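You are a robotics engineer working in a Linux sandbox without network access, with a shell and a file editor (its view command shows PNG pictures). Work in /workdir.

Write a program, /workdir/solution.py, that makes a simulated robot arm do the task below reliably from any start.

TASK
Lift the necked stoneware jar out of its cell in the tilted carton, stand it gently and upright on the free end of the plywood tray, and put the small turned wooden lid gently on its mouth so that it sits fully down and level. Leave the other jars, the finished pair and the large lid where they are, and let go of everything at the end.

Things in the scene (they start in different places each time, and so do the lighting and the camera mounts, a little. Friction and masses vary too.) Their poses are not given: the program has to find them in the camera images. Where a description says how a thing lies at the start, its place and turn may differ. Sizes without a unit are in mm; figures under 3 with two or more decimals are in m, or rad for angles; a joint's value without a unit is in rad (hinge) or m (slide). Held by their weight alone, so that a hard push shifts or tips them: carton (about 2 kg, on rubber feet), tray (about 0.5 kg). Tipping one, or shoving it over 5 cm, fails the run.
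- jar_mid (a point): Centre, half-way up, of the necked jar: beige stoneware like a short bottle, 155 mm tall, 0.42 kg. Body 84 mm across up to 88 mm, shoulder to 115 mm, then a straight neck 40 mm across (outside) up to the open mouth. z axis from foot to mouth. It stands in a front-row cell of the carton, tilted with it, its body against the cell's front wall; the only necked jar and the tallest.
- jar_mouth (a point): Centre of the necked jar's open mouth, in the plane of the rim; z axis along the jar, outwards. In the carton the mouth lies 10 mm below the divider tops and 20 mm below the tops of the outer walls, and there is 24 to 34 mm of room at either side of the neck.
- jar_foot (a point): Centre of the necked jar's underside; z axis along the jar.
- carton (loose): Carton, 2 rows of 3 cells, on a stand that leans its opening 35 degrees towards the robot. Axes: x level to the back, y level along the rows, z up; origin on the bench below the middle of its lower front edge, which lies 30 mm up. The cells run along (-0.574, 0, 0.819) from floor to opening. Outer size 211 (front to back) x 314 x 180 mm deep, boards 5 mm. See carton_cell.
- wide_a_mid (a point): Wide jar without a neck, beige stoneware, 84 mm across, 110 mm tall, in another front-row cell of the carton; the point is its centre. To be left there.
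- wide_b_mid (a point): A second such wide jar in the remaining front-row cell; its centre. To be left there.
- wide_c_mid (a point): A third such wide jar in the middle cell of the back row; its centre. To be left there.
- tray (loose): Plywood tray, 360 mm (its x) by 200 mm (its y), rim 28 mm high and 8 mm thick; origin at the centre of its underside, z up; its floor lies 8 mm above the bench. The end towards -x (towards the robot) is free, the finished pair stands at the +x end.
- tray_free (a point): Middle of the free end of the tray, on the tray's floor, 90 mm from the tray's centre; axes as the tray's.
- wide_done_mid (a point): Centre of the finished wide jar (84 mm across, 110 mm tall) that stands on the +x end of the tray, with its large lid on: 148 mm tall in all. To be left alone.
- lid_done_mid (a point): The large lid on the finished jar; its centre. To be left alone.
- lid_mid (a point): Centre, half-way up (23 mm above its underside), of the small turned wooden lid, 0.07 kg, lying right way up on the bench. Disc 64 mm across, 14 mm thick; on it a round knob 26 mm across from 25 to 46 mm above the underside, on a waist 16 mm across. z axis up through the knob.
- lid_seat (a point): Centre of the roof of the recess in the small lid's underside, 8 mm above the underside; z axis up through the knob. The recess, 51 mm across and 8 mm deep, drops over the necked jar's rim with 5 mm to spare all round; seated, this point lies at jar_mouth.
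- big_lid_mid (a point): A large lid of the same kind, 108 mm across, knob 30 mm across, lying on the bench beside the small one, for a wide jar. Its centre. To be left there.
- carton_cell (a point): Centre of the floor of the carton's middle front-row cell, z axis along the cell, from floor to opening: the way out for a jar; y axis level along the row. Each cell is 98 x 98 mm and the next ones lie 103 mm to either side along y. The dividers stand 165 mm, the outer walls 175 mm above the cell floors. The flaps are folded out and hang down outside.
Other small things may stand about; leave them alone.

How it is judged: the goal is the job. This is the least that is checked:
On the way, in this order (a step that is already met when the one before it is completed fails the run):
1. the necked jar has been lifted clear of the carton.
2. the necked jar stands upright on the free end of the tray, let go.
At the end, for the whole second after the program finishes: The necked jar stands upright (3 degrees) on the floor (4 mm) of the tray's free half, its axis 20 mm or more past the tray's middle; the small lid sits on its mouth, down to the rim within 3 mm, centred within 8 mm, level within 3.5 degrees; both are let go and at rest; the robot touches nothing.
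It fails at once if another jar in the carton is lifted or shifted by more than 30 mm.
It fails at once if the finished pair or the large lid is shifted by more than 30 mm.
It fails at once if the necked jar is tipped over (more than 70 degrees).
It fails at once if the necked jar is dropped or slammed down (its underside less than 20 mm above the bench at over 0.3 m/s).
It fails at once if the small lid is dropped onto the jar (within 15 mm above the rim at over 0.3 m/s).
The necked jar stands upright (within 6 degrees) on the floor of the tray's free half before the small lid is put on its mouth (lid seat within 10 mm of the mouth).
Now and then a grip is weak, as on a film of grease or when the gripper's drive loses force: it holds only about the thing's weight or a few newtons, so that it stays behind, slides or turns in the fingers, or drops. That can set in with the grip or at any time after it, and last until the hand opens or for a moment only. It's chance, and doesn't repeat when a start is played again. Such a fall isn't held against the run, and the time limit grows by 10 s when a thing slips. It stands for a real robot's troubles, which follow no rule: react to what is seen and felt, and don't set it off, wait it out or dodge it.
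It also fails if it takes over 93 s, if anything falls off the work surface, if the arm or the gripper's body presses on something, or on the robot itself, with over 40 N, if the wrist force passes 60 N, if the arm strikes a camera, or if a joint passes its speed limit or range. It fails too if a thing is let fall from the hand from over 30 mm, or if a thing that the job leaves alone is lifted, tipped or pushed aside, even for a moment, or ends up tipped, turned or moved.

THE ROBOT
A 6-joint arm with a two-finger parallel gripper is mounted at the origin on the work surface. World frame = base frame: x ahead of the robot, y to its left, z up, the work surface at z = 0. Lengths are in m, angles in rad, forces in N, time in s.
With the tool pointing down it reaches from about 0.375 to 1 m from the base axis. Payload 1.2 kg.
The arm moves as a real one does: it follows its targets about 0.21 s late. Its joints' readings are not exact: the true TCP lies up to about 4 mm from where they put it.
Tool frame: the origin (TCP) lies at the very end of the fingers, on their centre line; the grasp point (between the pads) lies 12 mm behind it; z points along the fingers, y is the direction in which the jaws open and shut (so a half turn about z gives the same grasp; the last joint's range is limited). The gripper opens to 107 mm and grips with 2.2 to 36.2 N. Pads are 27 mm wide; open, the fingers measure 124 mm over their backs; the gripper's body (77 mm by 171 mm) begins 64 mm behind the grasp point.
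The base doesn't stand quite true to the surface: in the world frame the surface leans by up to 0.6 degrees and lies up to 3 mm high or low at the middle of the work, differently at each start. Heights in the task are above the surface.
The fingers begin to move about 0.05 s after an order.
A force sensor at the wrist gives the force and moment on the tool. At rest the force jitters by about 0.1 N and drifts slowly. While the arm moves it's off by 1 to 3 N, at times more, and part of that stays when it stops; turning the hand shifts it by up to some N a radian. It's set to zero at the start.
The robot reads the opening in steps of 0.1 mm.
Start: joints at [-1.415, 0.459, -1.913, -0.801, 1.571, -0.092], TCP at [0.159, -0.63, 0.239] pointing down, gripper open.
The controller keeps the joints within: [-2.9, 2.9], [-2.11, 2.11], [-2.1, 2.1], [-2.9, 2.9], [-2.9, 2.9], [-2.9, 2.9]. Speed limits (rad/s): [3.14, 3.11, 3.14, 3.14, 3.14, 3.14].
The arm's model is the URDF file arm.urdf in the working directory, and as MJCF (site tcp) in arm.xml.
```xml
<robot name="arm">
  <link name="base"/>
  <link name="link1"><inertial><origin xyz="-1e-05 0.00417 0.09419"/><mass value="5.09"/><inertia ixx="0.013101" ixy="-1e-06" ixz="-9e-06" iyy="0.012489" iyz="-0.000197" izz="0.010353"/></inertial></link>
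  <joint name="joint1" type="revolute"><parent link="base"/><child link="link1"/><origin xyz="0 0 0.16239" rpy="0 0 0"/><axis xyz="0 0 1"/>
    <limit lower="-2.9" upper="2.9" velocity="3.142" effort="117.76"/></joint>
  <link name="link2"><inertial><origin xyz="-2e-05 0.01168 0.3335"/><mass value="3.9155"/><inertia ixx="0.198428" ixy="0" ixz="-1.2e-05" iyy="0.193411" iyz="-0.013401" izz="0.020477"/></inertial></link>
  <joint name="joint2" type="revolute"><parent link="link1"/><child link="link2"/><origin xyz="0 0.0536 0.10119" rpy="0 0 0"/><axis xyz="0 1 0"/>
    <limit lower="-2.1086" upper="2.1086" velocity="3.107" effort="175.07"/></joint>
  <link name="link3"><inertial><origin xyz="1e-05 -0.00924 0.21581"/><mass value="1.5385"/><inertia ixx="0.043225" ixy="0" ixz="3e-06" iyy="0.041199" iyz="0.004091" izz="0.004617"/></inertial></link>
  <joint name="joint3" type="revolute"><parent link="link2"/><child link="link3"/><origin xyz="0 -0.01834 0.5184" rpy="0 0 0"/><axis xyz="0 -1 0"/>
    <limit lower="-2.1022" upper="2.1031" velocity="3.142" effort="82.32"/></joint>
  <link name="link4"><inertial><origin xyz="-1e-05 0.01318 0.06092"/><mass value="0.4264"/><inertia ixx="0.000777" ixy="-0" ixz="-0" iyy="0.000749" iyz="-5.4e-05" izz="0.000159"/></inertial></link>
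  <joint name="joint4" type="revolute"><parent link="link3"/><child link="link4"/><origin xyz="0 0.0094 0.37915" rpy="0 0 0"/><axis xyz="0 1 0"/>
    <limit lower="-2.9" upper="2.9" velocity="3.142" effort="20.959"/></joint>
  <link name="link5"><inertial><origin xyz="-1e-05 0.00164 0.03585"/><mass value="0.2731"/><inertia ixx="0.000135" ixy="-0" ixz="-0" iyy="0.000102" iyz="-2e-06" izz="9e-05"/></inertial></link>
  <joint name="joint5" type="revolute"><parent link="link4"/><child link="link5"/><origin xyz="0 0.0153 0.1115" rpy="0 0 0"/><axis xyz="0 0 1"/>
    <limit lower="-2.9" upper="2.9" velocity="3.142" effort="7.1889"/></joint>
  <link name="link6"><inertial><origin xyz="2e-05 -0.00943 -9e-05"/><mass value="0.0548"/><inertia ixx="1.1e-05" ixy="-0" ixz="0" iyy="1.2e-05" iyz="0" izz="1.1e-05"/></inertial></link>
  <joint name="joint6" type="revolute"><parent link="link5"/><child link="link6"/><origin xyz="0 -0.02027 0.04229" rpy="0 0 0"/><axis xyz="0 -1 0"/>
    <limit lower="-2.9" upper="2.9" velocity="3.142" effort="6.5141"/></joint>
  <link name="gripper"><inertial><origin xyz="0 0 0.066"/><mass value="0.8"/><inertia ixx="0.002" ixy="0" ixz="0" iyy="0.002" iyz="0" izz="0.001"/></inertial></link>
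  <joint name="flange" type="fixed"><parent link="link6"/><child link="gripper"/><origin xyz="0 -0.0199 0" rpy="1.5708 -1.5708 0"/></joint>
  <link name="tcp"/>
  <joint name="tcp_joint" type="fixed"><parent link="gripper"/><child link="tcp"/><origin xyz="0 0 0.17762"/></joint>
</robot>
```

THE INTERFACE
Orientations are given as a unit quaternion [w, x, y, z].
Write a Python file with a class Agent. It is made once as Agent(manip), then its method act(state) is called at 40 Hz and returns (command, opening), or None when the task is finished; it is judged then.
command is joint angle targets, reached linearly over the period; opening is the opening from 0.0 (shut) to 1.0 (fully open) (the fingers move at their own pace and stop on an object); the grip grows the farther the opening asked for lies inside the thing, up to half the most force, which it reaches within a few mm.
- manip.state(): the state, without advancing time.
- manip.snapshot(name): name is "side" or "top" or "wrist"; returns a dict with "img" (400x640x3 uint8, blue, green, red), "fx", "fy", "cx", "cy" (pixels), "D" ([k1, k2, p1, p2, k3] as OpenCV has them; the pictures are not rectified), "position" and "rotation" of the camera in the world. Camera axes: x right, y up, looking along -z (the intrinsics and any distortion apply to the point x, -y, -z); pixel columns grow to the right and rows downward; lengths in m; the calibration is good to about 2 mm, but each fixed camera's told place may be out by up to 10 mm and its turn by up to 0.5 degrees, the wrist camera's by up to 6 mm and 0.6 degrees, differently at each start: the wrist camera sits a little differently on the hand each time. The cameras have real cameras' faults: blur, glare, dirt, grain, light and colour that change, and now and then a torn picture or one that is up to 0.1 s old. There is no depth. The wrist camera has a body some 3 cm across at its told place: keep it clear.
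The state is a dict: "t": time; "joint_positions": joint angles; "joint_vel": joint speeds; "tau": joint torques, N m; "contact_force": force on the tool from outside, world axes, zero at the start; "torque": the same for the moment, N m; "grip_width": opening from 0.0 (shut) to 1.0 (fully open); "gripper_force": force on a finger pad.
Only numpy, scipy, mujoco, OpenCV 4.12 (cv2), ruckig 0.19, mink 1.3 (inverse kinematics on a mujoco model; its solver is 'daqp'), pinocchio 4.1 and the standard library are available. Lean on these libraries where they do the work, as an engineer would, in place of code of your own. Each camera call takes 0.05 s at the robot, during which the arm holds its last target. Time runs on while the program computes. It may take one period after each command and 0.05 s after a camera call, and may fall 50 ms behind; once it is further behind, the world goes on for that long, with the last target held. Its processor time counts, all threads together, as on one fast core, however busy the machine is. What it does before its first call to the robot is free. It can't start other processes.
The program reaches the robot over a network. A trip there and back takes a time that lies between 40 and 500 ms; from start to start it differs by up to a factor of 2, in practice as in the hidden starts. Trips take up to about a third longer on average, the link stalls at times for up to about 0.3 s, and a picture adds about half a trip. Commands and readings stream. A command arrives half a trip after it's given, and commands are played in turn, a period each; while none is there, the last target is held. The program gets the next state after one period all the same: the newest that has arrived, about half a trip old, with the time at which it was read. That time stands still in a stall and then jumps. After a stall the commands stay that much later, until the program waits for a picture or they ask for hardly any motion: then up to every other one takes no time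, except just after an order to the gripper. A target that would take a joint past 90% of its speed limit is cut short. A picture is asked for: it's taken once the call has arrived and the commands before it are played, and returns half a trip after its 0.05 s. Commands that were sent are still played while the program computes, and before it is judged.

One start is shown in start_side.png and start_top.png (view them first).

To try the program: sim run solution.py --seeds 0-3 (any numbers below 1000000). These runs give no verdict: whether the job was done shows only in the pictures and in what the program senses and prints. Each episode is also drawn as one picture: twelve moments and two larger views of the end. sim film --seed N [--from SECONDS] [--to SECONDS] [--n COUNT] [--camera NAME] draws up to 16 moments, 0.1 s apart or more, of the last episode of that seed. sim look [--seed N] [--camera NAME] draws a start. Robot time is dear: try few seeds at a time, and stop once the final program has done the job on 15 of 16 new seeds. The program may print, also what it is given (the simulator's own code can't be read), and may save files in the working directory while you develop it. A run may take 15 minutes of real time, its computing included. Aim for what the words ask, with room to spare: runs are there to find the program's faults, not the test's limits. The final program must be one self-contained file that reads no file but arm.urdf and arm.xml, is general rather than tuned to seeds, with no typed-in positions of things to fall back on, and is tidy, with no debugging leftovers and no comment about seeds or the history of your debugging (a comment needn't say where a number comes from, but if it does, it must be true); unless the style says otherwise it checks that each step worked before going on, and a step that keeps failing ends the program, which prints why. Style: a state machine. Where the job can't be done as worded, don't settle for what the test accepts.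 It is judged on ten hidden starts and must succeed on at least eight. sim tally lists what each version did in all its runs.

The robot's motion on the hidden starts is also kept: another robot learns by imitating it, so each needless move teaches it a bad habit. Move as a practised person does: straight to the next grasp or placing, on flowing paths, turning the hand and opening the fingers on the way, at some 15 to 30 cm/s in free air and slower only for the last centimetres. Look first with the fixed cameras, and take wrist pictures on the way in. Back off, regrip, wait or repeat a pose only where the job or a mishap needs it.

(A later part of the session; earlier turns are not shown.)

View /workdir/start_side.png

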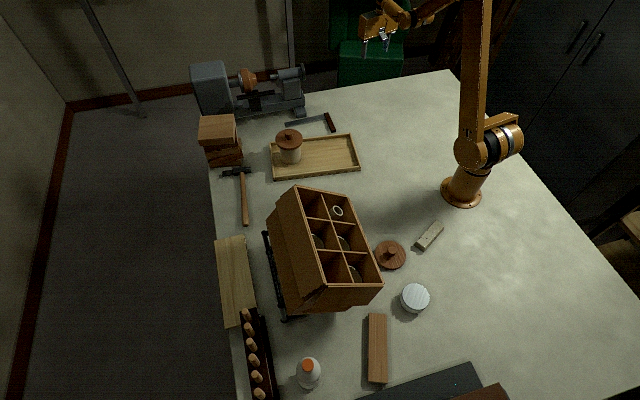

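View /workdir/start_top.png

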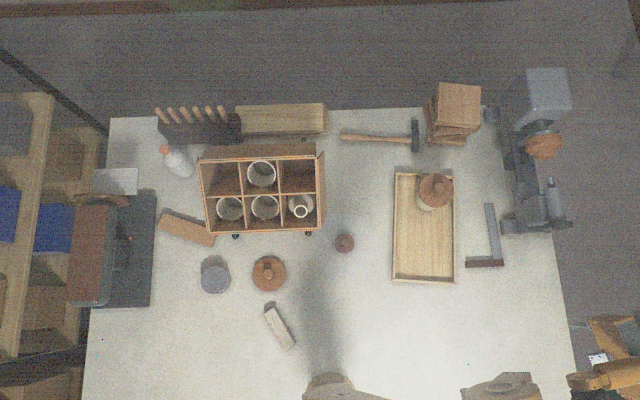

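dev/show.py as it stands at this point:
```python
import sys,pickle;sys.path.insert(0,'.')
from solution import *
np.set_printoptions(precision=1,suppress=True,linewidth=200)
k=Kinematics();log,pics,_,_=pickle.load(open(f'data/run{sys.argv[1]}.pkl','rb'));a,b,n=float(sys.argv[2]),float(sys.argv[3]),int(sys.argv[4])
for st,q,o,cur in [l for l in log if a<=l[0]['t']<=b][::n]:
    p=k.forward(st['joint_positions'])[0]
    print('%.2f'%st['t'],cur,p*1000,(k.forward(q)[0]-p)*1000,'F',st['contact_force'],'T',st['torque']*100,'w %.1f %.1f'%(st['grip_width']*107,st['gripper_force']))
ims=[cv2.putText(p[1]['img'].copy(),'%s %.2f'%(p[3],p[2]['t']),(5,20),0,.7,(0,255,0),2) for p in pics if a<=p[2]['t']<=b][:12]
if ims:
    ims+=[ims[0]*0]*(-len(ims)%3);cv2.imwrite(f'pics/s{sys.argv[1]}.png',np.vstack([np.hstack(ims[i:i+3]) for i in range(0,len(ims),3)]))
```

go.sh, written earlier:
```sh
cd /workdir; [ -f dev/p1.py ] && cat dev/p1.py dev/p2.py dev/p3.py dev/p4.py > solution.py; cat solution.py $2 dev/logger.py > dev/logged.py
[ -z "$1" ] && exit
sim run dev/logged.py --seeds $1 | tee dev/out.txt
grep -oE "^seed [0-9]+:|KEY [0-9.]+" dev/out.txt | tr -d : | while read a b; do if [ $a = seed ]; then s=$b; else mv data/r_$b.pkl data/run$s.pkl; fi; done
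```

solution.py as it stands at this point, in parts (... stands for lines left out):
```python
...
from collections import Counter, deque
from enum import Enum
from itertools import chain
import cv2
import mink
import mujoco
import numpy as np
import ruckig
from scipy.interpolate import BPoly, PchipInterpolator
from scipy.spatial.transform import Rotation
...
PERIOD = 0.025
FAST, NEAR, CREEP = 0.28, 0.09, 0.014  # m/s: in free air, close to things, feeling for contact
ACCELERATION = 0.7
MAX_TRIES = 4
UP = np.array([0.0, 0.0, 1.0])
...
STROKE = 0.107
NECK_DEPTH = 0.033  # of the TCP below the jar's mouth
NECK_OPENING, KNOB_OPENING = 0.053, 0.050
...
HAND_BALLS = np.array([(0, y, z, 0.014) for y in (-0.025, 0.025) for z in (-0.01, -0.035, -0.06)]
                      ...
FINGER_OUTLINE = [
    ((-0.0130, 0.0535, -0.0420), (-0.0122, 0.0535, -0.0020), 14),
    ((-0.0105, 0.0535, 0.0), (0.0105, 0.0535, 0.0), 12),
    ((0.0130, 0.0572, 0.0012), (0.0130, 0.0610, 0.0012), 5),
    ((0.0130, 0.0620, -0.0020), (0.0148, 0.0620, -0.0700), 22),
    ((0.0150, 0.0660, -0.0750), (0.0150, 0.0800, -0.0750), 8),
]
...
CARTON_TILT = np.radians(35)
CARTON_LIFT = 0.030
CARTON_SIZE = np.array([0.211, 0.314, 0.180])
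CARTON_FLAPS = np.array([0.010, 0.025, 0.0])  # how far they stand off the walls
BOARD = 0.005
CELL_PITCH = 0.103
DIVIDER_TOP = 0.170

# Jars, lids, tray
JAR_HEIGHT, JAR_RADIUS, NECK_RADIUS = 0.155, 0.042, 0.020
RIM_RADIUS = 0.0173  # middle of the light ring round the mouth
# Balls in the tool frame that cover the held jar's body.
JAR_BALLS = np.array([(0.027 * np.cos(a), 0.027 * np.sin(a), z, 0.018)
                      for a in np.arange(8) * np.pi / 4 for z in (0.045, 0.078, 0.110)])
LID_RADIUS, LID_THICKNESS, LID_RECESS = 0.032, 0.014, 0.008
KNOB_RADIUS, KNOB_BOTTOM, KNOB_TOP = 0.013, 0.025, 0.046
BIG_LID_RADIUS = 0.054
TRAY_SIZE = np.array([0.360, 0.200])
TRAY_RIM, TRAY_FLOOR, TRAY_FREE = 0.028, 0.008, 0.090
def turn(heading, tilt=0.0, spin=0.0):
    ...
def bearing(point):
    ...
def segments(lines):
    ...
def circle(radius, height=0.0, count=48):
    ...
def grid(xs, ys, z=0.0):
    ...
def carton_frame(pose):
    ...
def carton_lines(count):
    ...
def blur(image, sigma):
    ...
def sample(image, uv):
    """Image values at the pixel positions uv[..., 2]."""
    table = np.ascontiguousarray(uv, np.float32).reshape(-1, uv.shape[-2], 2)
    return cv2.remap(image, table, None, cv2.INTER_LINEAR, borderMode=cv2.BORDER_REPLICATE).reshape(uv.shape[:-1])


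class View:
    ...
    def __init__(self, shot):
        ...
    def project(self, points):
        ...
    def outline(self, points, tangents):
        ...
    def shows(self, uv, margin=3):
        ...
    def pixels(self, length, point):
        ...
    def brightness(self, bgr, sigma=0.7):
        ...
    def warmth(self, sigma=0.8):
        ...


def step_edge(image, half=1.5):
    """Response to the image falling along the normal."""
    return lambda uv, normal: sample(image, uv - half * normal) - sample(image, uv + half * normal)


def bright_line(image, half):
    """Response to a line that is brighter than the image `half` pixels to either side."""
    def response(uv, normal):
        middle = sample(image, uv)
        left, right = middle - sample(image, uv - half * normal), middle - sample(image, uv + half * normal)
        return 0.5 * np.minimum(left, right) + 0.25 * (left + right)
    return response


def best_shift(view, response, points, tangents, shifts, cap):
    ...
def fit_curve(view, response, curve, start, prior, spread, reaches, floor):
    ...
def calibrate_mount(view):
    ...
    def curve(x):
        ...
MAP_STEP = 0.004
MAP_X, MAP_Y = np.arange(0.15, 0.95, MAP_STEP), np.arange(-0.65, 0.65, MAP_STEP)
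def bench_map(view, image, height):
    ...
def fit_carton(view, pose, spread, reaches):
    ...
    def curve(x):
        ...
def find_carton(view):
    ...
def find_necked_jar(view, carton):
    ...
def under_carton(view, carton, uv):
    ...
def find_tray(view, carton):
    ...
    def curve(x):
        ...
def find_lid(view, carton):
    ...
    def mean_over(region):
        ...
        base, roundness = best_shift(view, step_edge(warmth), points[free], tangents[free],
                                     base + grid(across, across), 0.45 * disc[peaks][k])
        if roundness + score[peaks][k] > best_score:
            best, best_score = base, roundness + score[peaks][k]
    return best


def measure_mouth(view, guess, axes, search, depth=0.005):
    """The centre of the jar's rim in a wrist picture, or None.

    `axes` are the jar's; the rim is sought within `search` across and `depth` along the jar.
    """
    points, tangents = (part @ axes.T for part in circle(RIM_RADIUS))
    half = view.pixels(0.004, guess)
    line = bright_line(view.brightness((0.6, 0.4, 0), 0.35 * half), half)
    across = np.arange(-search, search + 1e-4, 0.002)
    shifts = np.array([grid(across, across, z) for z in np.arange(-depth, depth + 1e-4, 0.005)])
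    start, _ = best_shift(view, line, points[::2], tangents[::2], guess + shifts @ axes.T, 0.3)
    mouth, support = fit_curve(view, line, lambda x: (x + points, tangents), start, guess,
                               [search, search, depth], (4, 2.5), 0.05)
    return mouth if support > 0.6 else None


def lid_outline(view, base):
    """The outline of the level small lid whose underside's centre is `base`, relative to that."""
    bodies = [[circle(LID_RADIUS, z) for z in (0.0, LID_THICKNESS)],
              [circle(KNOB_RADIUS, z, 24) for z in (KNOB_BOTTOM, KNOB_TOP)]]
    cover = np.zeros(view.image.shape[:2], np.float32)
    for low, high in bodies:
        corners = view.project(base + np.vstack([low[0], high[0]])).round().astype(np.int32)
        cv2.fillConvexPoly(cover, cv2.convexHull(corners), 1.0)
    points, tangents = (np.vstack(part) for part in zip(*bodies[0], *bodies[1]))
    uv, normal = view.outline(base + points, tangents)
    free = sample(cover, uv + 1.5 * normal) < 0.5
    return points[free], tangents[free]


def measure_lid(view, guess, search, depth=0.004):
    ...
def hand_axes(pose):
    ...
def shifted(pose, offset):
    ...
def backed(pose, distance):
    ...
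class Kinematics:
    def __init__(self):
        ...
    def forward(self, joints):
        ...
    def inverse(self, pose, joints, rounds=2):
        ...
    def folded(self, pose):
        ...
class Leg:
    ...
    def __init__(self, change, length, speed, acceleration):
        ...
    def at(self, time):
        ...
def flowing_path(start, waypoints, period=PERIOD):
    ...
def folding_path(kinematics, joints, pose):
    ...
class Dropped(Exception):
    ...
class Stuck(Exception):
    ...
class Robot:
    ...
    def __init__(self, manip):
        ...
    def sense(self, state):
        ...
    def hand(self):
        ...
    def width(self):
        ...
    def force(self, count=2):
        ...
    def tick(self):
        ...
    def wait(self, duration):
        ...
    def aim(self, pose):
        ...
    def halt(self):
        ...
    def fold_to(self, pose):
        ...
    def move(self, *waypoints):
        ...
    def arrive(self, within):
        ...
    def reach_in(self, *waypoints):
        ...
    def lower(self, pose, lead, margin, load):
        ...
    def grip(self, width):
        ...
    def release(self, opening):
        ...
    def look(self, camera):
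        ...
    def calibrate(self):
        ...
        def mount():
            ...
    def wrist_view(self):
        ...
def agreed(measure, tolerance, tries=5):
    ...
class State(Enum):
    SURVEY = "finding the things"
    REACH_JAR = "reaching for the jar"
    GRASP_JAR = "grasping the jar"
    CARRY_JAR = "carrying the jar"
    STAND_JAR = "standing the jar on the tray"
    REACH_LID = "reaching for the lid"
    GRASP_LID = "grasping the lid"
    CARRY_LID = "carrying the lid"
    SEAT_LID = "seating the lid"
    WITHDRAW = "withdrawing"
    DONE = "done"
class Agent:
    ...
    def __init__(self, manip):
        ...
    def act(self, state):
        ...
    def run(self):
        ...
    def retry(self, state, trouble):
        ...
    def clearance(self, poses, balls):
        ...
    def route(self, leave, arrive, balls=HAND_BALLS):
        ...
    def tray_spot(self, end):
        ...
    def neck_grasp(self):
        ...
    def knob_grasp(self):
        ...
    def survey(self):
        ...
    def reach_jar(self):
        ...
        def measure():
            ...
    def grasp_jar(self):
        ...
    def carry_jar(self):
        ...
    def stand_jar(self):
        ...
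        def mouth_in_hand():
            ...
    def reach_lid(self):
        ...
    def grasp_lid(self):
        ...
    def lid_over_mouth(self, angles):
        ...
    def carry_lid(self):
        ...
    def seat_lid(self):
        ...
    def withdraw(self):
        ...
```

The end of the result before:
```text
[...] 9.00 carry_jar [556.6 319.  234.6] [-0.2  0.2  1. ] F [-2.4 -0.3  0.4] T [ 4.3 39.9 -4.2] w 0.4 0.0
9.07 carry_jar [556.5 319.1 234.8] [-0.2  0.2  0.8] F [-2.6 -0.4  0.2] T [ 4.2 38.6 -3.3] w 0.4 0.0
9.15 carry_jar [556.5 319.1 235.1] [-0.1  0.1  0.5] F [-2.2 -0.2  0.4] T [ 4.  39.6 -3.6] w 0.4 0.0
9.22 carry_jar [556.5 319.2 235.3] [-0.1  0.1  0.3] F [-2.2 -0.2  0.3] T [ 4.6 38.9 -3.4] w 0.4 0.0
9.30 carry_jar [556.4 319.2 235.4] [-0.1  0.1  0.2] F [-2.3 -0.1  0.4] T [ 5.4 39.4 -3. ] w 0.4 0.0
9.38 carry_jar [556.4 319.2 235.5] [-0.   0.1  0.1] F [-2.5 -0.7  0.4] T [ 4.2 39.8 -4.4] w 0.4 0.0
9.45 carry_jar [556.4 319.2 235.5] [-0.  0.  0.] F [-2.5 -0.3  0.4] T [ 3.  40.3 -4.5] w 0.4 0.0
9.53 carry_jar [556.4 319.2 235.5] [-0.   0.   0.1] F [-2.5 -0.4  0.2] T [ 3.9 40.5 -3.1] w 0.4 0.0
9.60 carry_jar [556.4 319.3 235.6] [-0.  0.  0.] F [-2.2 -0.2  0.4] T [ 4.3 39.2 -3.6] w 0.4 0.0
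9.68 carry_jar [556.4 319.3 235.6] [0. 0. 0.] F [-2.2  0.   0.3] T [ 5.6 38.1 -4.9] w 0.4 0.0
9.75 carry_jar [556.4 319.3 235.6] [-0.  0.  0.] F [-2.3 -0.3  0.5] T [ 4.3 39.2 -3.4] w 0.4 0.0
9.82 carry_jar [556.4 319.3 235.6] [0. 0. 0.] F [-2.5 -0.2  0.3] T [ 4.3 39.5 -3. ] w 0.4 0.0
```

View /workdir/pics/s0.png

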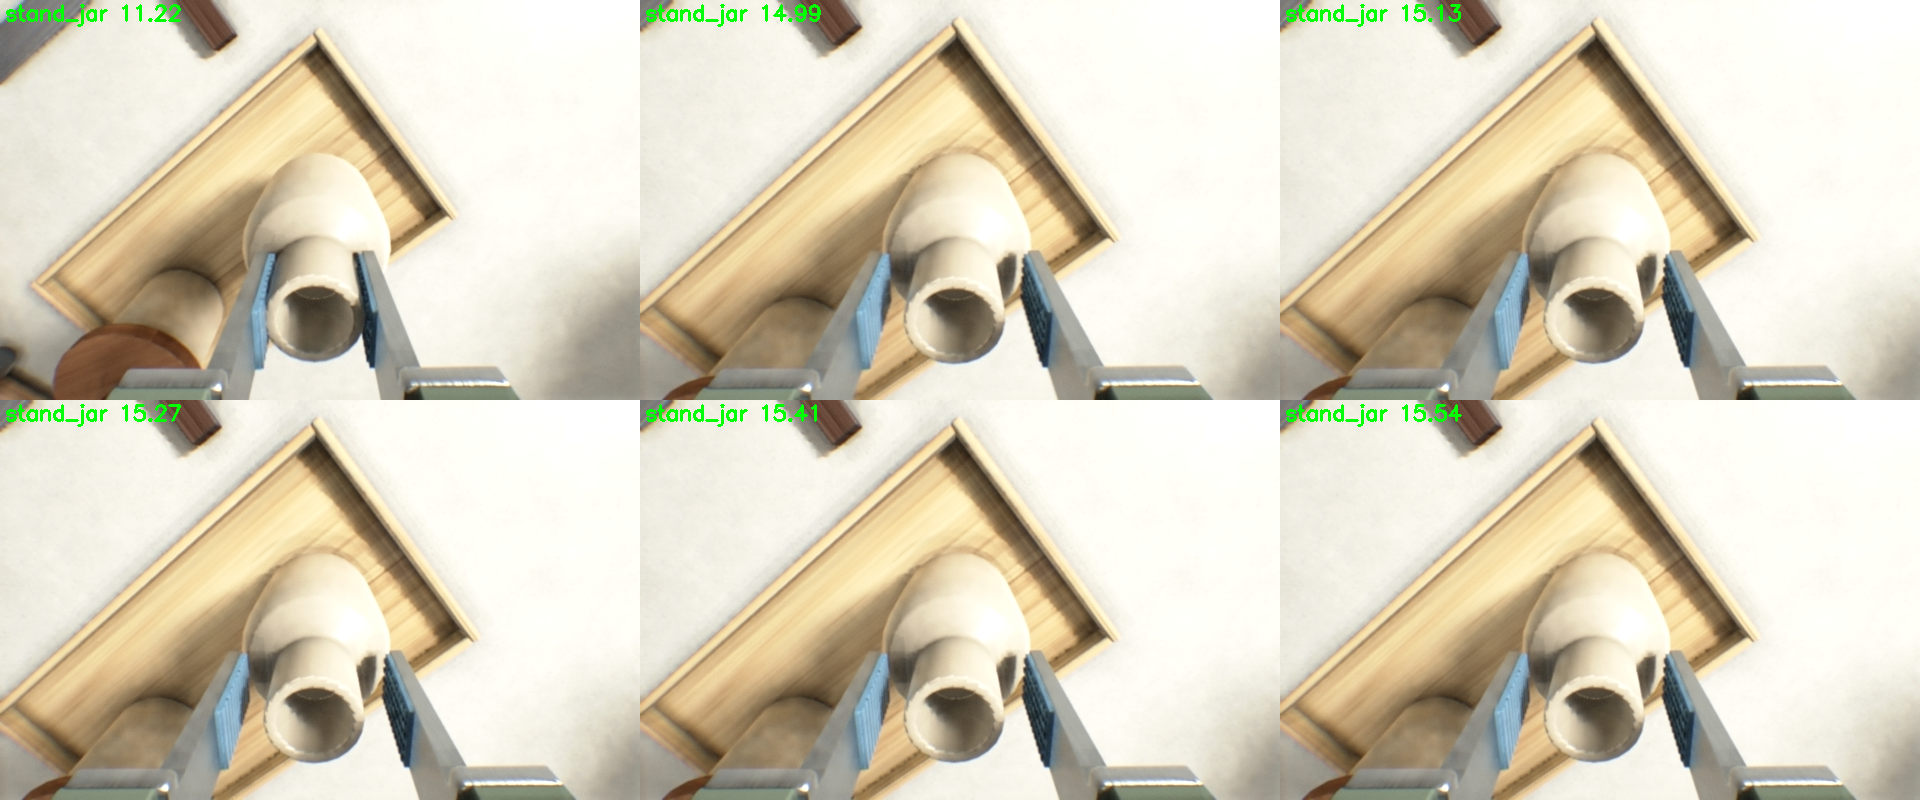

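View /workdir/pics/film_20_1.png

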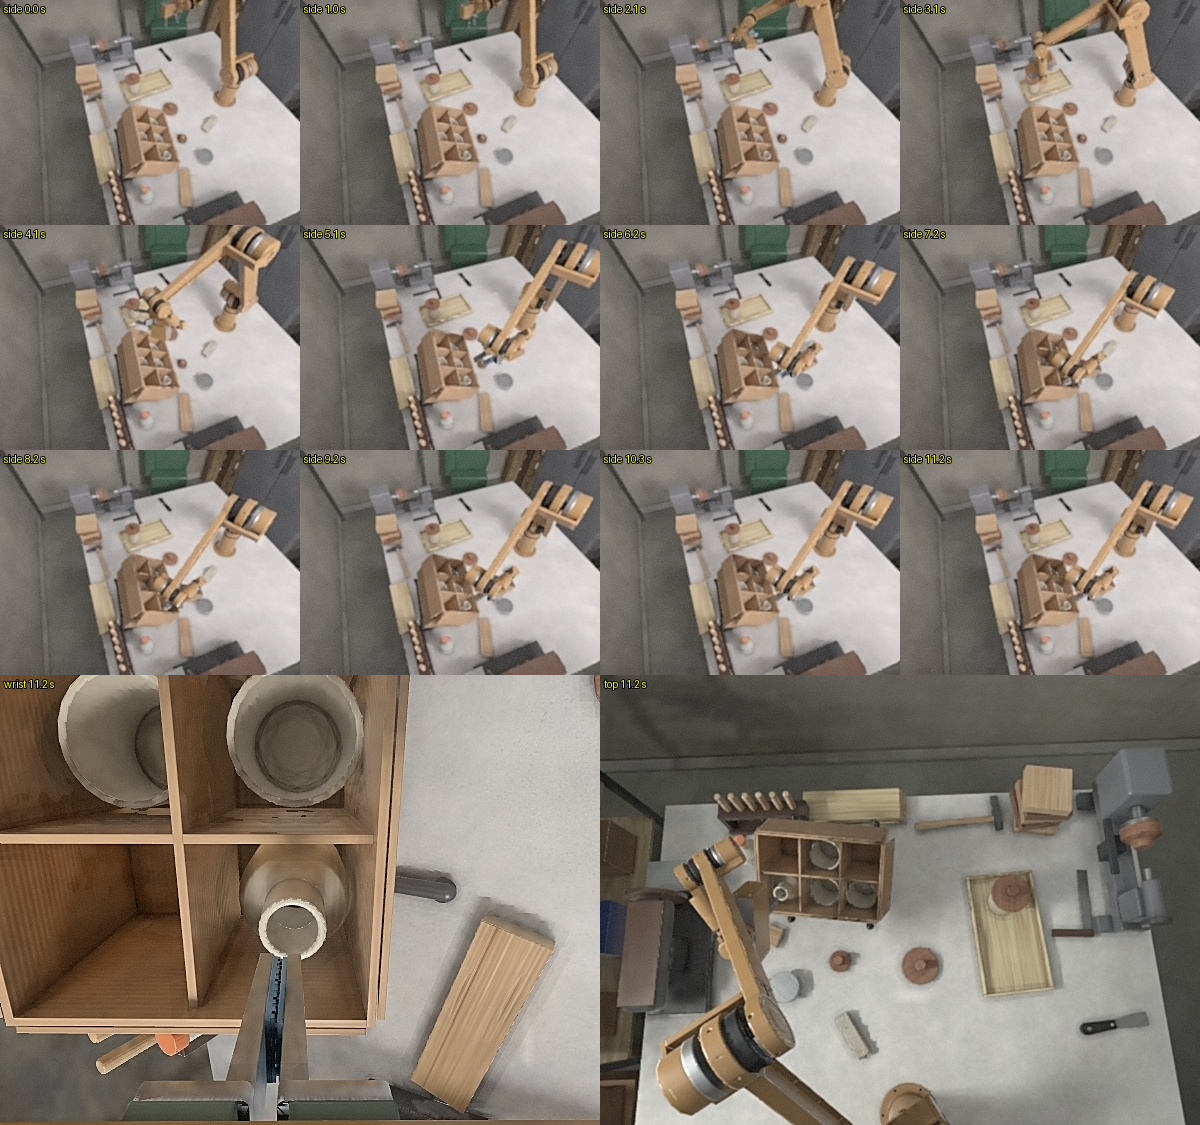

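```bash
cd /workdir; bash dev/go.sh; mkdir -p dev/old; mv dev/p[1-4].py dev/old/; cat > dev/ed.py <<'E'
s=open('/workdir/solution.py').read()
def rep(a,b):
    global s
    assert s.count(a)==1,(s.count(a),a); s=s.replace(a,b)
def block(a,b,new):
    global s
    i=s.index(a);j=s.index(b,i+1) if b else len(s);s=s[:i]+new+s[j:]
def save(): open('/workdir/solution.py','w').write(s)
E
cat > dev/e1.py <<'E'
from ed import *
rep('''    return cv2.remap(image, table, None, cv2.INTER_LINEAR, borderMode=cv2.BORDER_REPLICATE).reshape(uv.shape[:-1])''',
'''    values = cv2.remap(image, table, None, cv2.INTER_LINEAR, borderMode=cv2.BORDER_REPLICATE)
    return values.reshape(uv.shape[:-1] + image.shape[2:])''')
rep('''def bright_line(''','''def any_edge(view, half):
    """Response to a change of brightness or colour along the normal, either way."""
    image = np.log(blur(view.image, 0.55 * half) + 12)
    step = step_edge(cv2.transform(image, np.float32([[0.3, 0.4, 0.3], [-1, 0, 1], [0, -1.5, 1.5]])), half)
    return lambda uv, normal: np.sqrt(step(uv, normal) ** 2 @ np.ones(3, np.float32))


def bright_line(''')
block("def measure_mouth(","def lid_outline",'''def measure_mouth(view, guess, axes, search, depth=0.005):
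    """The centre of the jar's rim in a wrist picture, or None.

    `axes` are the jar's; the rim is sought within `search` across and `depth` along the jar.
    """
    points, tangents = (np.vstack(part) @ axes.T for part in zip(*map(circle, RIM_RADII)))
    width = view.pixels(np.ptp(RIM_RADII), guess)
    across = np.arange(-search, search + 1e-4, 0.0015)
    shifts = np.array([grid(across, across, z) for z in np.arange(-depth, depth + 1e-4, 0.005)])
    start, _ = best_shift(view, any_edge(view, 0.25 * width), points[::2], tangents[::2], guess + shifts @ axes.T, 0.2)
    mouth, support = fit_curve(view, any_edge(view, 1.5), lambda x: (x + points, tangents), start, guess,
                               [search, search, depth], (0.4 * width, 2), 0.04)
    return mouth if support > 0.6 else None


''')
rep("RIM_RADIUS = 0.0173  # middle of the light ring round the mouth","RIM_RADII = (0.0150, 0.0197)  # inner and outer edge, as they show in the pictures")
save()
E
python3 dev/e1.py; cat solution.py dev/x1.py > dev/explore.py; python3 dev/t4.py | cut -c1-110
cat > dev/lib.py <<'E'
import sys,pickle,time,glob;sys.path.insert(0,'/workdir')
import solution as S
from solution import *
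np.set_printoptions(precision=1,suppress=True,linewidth=220)
k=Kinematics();of=S.fit_curve
def fc(view,r,curve,*a):
    x,s=of(view,r,curve,*a);view.__dict__.setdefault('pts',[]).append(curve(x)[0]);view.sup=s;view.x=x;return x,s
S.fit_curve=fc
def load(s):
    log,pics,told,mount=pickle.load(open(f'/workdir/data/run{s}.pkl','rb'));out=[]
    for n,sh,st,cur,w in pics:
        v=View(sh);v.name,v.st,v.cur,v.w,v.sup=n,st,cur,w,0
        if n=='wrist':
            A=v.axes@told[1].T;p=v.position-A@told[0];v.position,v.axes,v.hand=p+A@mount[0],A@mount[1],(p,A)
        out.append(v)
    return log,out
def draw(v,txt='',box=(140,380,200,440),z=1.6):
    im=cv2.resize(v.image.astype(np.uint8),None,fx=z,fy=z)
    for P in v.__dict__.get('pts',[]):
        for q in v.project(P): cv2.circle(im,tuple(((q+.5)*z).astype(int)),1,(255,60,0),-1)
    b=[int(x*z) for x in box];return cv2.putText(im[b[0]:b[1],b[2]:b[3]].copy(),txt,(3,15),0,.55,(0,200,0),2)
def sheet(ims,n=5,f='a'):
    ims=ims+[ims[0]*0]*(-len(ims)%n);cv2.imwrite(f'/workdir/pics/{f}.png',np.vstack([np.hstack(ims[i:i+n]) for i in range(0,len(ims),n)]))
def mm(x): return None if x is None else x*1000
E
cd dev; python3 - <<'E'
from lib import *
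for s in (0,1):
  for v in load(s)[1]:
    t=time.process_time()
    if v.cur=='stand_jar':
        p,A=v.hand;m=measure_mouth(v,p-.02*A[:,2],A,.008,.02);print(mm(m),mm((v.x-p)@A),v.sup,time.process_time()-t)
    if v.cur=='reach_jar': print(mm(measure_mouth(v,v.w['mouth'],carton_frame(v.w['carton'])[1],.026)),v.sup,time.process_time()-t)
  print(mm(v.w['carton']))
E
```

```text
mount [-0.8 -1.5 -4.3] top [586.2 221.6   0.7 100.8] [542.4 117.6 188.1]
[ 49.8 -97.9 157.8] [546.7 119.2 188.5] 0.88 0.74 [590.6 224.5  -0.7  93.1] [  47.5 -100.8  161.2] [-0.  -0.  
[ 50.  -97.9 156.3] [547.6 119.3 187.4] 0.99 0.68 [590.1 224.7   0.8  94.9] [  46.9 -100.9  158.3] [-0.  0. -0
[ 49.7 -98.  156.9] [547.1 119.1 187.8] 0.96 0.93 [591.  224.   -1.3  96. ] [  47.2 -100.2  161.1] [ 0. -0.  0
lid [472.5  -3.5   0. ] [489.9  -3.3  -9.1] 0.9672131147540983 [490.2  -3.3  -9.5]
tri [ 49.7 -97.8 157.3] [np.float64(0.16518280309218247), np.float64(0.1647248697200179), np.float64(0.0259242
mount [-3.4 -3.  -2.2] top [607.5 229.8   0.7 166.3] [538.8 321.7 189.3]
[ 43.4 104.2 160.2] [534.6 323.2 186.9] 1.00 0.72 [603.9 231.9  -1.8 162.2] [ 47.1 101.3 160.8] [-0.  -0.   0.
[ 43.5 103.9 160.6] [534.5 322.9 187.2] 0.98 0.70 [604.4 231.8  -2.3 154.9] [ 46.4 100.7 162.2] [-0.  0. -0.] 
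[ 43.5 103.2 158.9] [535.7 322.4 185.8] 0.99 0.68 [604.5 231.2  -2.2 160.8] [ 46.9 101.  160.1] [0. 0. 0.] 0.0
lid [436.5   4.5   0. ] [444.6   9.6 -14. ] 0.8666666666666667 [445.1   9.7 -14.6]
tri [ 43.5 103.9 160.8] [np.float64(0.08256791557257566), np.float64(0.07107650433004754), np.float64(0.117379
Traceback (most recent call last):
  File "<stdin>", line 1, in <module>
  File "/workdir/dev/lib.py", line 5, in <module>
    k=Kinematics();of=S.fit_curve
  File "/workdir/solution.py", line 446, in __init__
    model = mujoco.MjModel.from_xml_path("arm.xml")
ValueError: ParseXML: Error opening file 'arm.xml'
```

```bash
cd /workdir; export PYTHONPATH=dev; python3 - <<'E'
from lib import *
for s in (0,1):
  for v in load(s)[1]:
    t=time.process_time()
    if v.cur=='stand_jar':
        p,A=v.hand;m=measure_mouth(v,p-.02*A[:,2],A,.008,.02);print(mm(m),mm((v.x-p)@A),v.sup,time.process_time()-t)
    if v.cur=='reach_jar': print(mm(measure_mouth(v,v.w['mouth'],carton_frame(v.w['carton'])[1],.026)),v.sup,time.process_time()-t)
  print(mm(v.w['carton']))
E
bash dev/go.sh 0-2
```

```text
seed 0: ran (19.4 s, 0.12 s of it while the program computed)
  peaks (forces smoothed over 0.04 s; joint_speed as a share of its limit): {'wrist_N': 8.33, 'joint_speed': 0.43}
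  printed:
    Gave up reaching for the lid: no lid.
    KEY 0.31920 survey 0.0 reach_jar 0.5 grasp_jar 5.5 carry_jar 7.2 stand_jar 11.0 reach_lid 14.9
seed 1: ran (19.23 s, 0.13 s of it while the program computed)
  peaks (forces smoothed over 0.04 s; joint_speed as a share of its limit): {'wrist_N': 9.4, 'joint_speed': 0.36}
  printed:
    Gave up reaching for the lid: no lid.
    KEY 0.30700 survey 0.0 reach_jar 0.5 grasp_jar 5.8 carry_jar 7.6 stand_jar 12.0 reach_lid 14.1
seed 2: ran (18.8 s, 0.15 s of it while the program computed)
  peaks (forces smoothed over 0.04 s; joint_speed as a share of its limit): {'wrist_N': 11.14, 'joint_speed': 0.45}
  printed:
    Gave up reaching for the lid: the hand's path leaves the arm's reach.
    KEY 0.30922 survey 0.0 reach_jar 0.6 grasp_jar 5.8 carry_jar 7.6 stand_jar 11.8 reach_lid 15.8
seed 0 drawn, picture: /workdir/pics/film_23_0.png
seed 1 drawn, picture: /workdir/pics/film_23_1.png
seed 2 drawn, picture: /workdir/pics/film_23_2.png
3 run
Traceback (most recent call last):
  File "<stdin>", line 1, in <module>
  File "/workdir/dev/lib.py", line 2, in <module>
    import solution as S
  File "/workdir/solution.py", line 10, in <module>
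    import cv2
ModuleNotFoundError: No module named 'cv2'
```

```bash
cd /workdir; cat > dev/t5.py <<'E'
from lib import *
ims=[]
for s in (0,1,2):
  log,V=load(s);n=0;print(s,log[-1][1]*100,k.forward(log[-1][1])[0]*1000)
  for v in V:
    t=time.process_time()
    if v.cur=='stand_jar':
        p,A=v.hand;m=measure_mouth(v,p-.02*A[:,2],A,.008,.02);print(mm(m),mm((v.x-p)@A),v.sup,time.process_time()-t);ims.append(draw(v))
    if v.cur=='reach_jar': print(mm(measure_mouth(v,v.w['mouth'],carton_frame(v.w['carton'])[1],.026)),v.sup,time.process_time()-t)
    if v.cur=='reach_lid' and not n: n=1;print('lid',mm(measure_lid(v,v.w['lid'],.03,.0002)),v.sup);ims.append(draw(v))
  print(mm(v.w['carton']),mm(v.w['in_hand']))
sheet(ims)
E
python3 dev/t5.py;  python3 dev/show.py 2 11.5 19 8
```

View /workdir/pics/a.png

```text
0 [ -16.9   70.9 -189.1  185.3 -161.1  -15. ] [445.3  -6.2  82.3]
[527.2 227.9 189.9] 0.9479166666666666 0.04882119500000015
[527.3 228.1 189.5] 0.96875 0.03980185599999997
None [ -9.5   2.2 -21.9] 0.3541666666666667 0.020813734000000084
[ 434.5 -292.   159.6] [ -0.9   0.2 -31.3] 0.8125 0.02131508400000004
[ 434.5 -291.9  159.6] [ -0.9   0.1 -31.1] 0.84375 0.021936348999999966
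lid None 0.5689655172413793
[580.1 237.4   1.  221.7] [ -0.  -0. -20.]
1 [  26.5   71.4 -189.   185.  -161.1  -14.9] [407.3 181.6  80.1]
[586.7 314.6 184.4] 1.0 0.04001037899999993
[586.9 314.7 184.2] 1.0 0.03948348700000004
[ 396.9 -315.3  205. ] [ -0.5  -0.  -30.9] 0.7708333333333334 0.020286111999999967
[ 396.6 -315.5  160.6] [ -0.8   0.1 -32.6] 0.7395833333333334 0.020690105999999986
[ 396.4 -315.7  161.1] [ -0.5   0.1 -32.9] 0.65625 0.020590675000000003
lid None 0.3620689655172414
[ 626.2  202.4   -5.2 -137. ] [ -0.5  -0.  -30.9]
2 [ -37.3   52.  -207.2  158.6 -167.1  -45. ] [433.5 -81.8 125.1]
[551.8 287.5 186.8] 0.9791666666666666 0.04850491899999998
[551.9 287.5 186.7] 0.9895833333333334 0.040545077999999846
None [  7.8   2.9 -43.6] 0.53125 0.01980389299999996
[ 396.3 -266.2  157.1] [ -0.2  -0.3 -32.7] 0.8229166666666666 0.019388927999999916
[ 396.3 -266.2  157. ] [ -0.2  -0.4 -32.3] 0.8229166666666666 0.020200808000000015
[ 594.9  178.6   -2.9 -104. ] [ -0.  -0. -20.]
11.51 carry_jar [ 396.4 -260.8  198.5] [ -0.3  -5.6 -24.9] F [-0.8 -1.  -3.8] T [-5.   5.8  1.2] w 39.0 18.1
11.71 carry_jar [ 396.7 -265.5  182.5] [ -0.6  -0.8 -14.5] F [-0.5 -0.6 -3.9] T [ 0.9 -1.   2.2] w 39.0 18.1
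12.07 stand_jar [ 396.3 -266.2  168.8] [-0.2 -0.1 -3.7] F [-0.6 -0.7 -4.2] T [2.6 1.8 2.5] w 39.0 18.1
12.28 stand_jar [ 396.2 -266.4  167.3] [-0.1  0.1 -5.2] F [-0.6 -0.9 -3.7] T [ 1.4 -0.   1.4] w 39.0 18.1
12.47 stand_jar [ 396.1 -266.3  163.1] [ 0.  -0.  -3.2] F [-0.8 -0.7 -4.1] T [2.4 0.6 1. ] w 39.0 18.1
12.68 stand_jar [ 396.1 -266.4  161.1] [ 0.   0.  -4.1] F [-0.7 -0.7 -3.8] T [1.7 0.7 2.4] w 39.0 18.1
12.88 stand_jar [ 396.1 -266.4  158.4] [ 0.   0.  -4.2] F [-0.8 -0.5 -3.9] T [1.1 0.4 2.4] w 39.0 18.1
13.07 stand_jar [ 396.1 -266.4  155.6] [ 0.   0.  -4.1] F [-0.4 -0.9 -3.7] T [1.7 1.7 0.6] w 39.0 18.1
13.28 stand_jar [ 396.1 -266.3  152.8] [ 0.   0.  -4.2] F [-0.6 -0.2 -3.6] T [2.1 0.7 1.3] w 39.0 18.1
13.47 stand_jar [ 396.1 -266.3  150. ] [ 0.   0.  -4.2] F [-0.4 -0.6 -4.2] T [ 0.8 -0.1  2.1] w 39.0 18.1
13.68 stand_jar [ 396.1 -266.3  147.2] [-0.  -0.  -4.2] F [-0.4 -0.6 -3.9] T [1.4 1.5 1.4] w 39.0 18.1
13.88 stand_jar [ 396.1 -266.3  144.4] [ 0.   0.  -4.2] F [-0.7 -0.6 -4.1] T [0.8 0.9 2.2] w 39.0 18.1
14.07 stand_jar [ 396.1 -266.3  141.6] [-0.   0.  -4.2] F [-0.5 -0.7 -3.8] T [1.6 1.1 2. ] w 39.0 18.1
14.28 stand_jar [ 396.1 -266.4  138.8] [ 0.   0.  -4.2] F [-0.7 -0.7 -4.2] T [ 2.5  1.7 -0.2] w 39.0 18.1
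14.47 stand_jar [ 396.1 -266.3  136. ] [-0.  -0.  -4.2] F [-0.6 -0.7 -4. ] T [2.5 2.  1.1] w 39.0 18.1
14.68 stand_jar [ 396.1 -266.3  133.2] [-0.  -0.  -4.1] F [-0.6 -0.4 -4.2] T [2.2 0.9 1.4] w 39.0 18.1
14.88 stand_jar [ 396.1 -266.3  130.4] [-0.  -0.  -4.2] F [-0.7 -0.6 -4.1] T [1.7 0.7 1.2] w 39.0 18.1
15.07 stand_jar [ 396.1 -266.4  127.6] [-0.   0.  -4.2] F [-0.7 -0.5 -3.9] T [1.4 1.5 1. ] w 39.0 18.1
15.28 stand_jar [ 396.1 -266.2  125.4] [ 0. -0.  0.] F [ 1.  -1.5  8.2] T [-20.7 -29.9   2.3] w 39.0 18.1
15.47 stand_jar [ 396.2 -266.3  124.2] [-0.1  0.1  1.2] F [-0.9 -0.6  0.3] T [1.6 2.8 1.2] w 52.0 0.0
16.00 reach_lid [ 395.9 -266.2  125.2] [ 0.2 -0.   3.9] F [-0.9 -0.5 -0. ] T [0.2 0.4 0.4] w 64.9 0.0
16.20 reach_lid [ 395.8 -266.1  126.6] [ 0.3 -0.1 28. ] F [-0.7 -0.6 -0.2] T [0.4 0.7 1.3] w 65.1 0.0
16.40 reach_lid [ 395.9 -266.1  142. ] [ 0.6  2.  44.4] F [-0.1 -0.8 -0.5] T [-0.3 -0.1  3.2] w 65.1 0.0
16.60 reach_lid [ 396.4 -265.9  172.4] [ 2.8 20.4 21.6] F [-0.7 -1.3  0.4] T [-1.1 -0.3  1.4] w 65.1 0.0
16.80 reach_lid [ 398.3 -255.5  191. ] [ 6.4 47.3 -4.3] F [-1.2 -1.3  0.4] T [-1.1  2.9  0.7] w 64.9 0.0
17.00 reach_lid [ 402.6 -226.6  189.8] [  8.1  59.6 -14. ] F [-0.2 -1.6 -0.1] T [2.9 6.7 2.4] w 64.9 0.0
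17.20 reach_lid [ 408.7 -187.5  182. ] [  8.1  61.6 -27. ] F [-1.7 -0.7  0. ] T [ 7.4 15.5  3.6] w 64.9 0.0
17.40 reach_lid [ 415.  -146.7  166.2] [ 15.   60.4 -38.2] F [-1.5 -0.2  0.4] T [ 7.8 22.1  2.8] w 64.9 0.0
```

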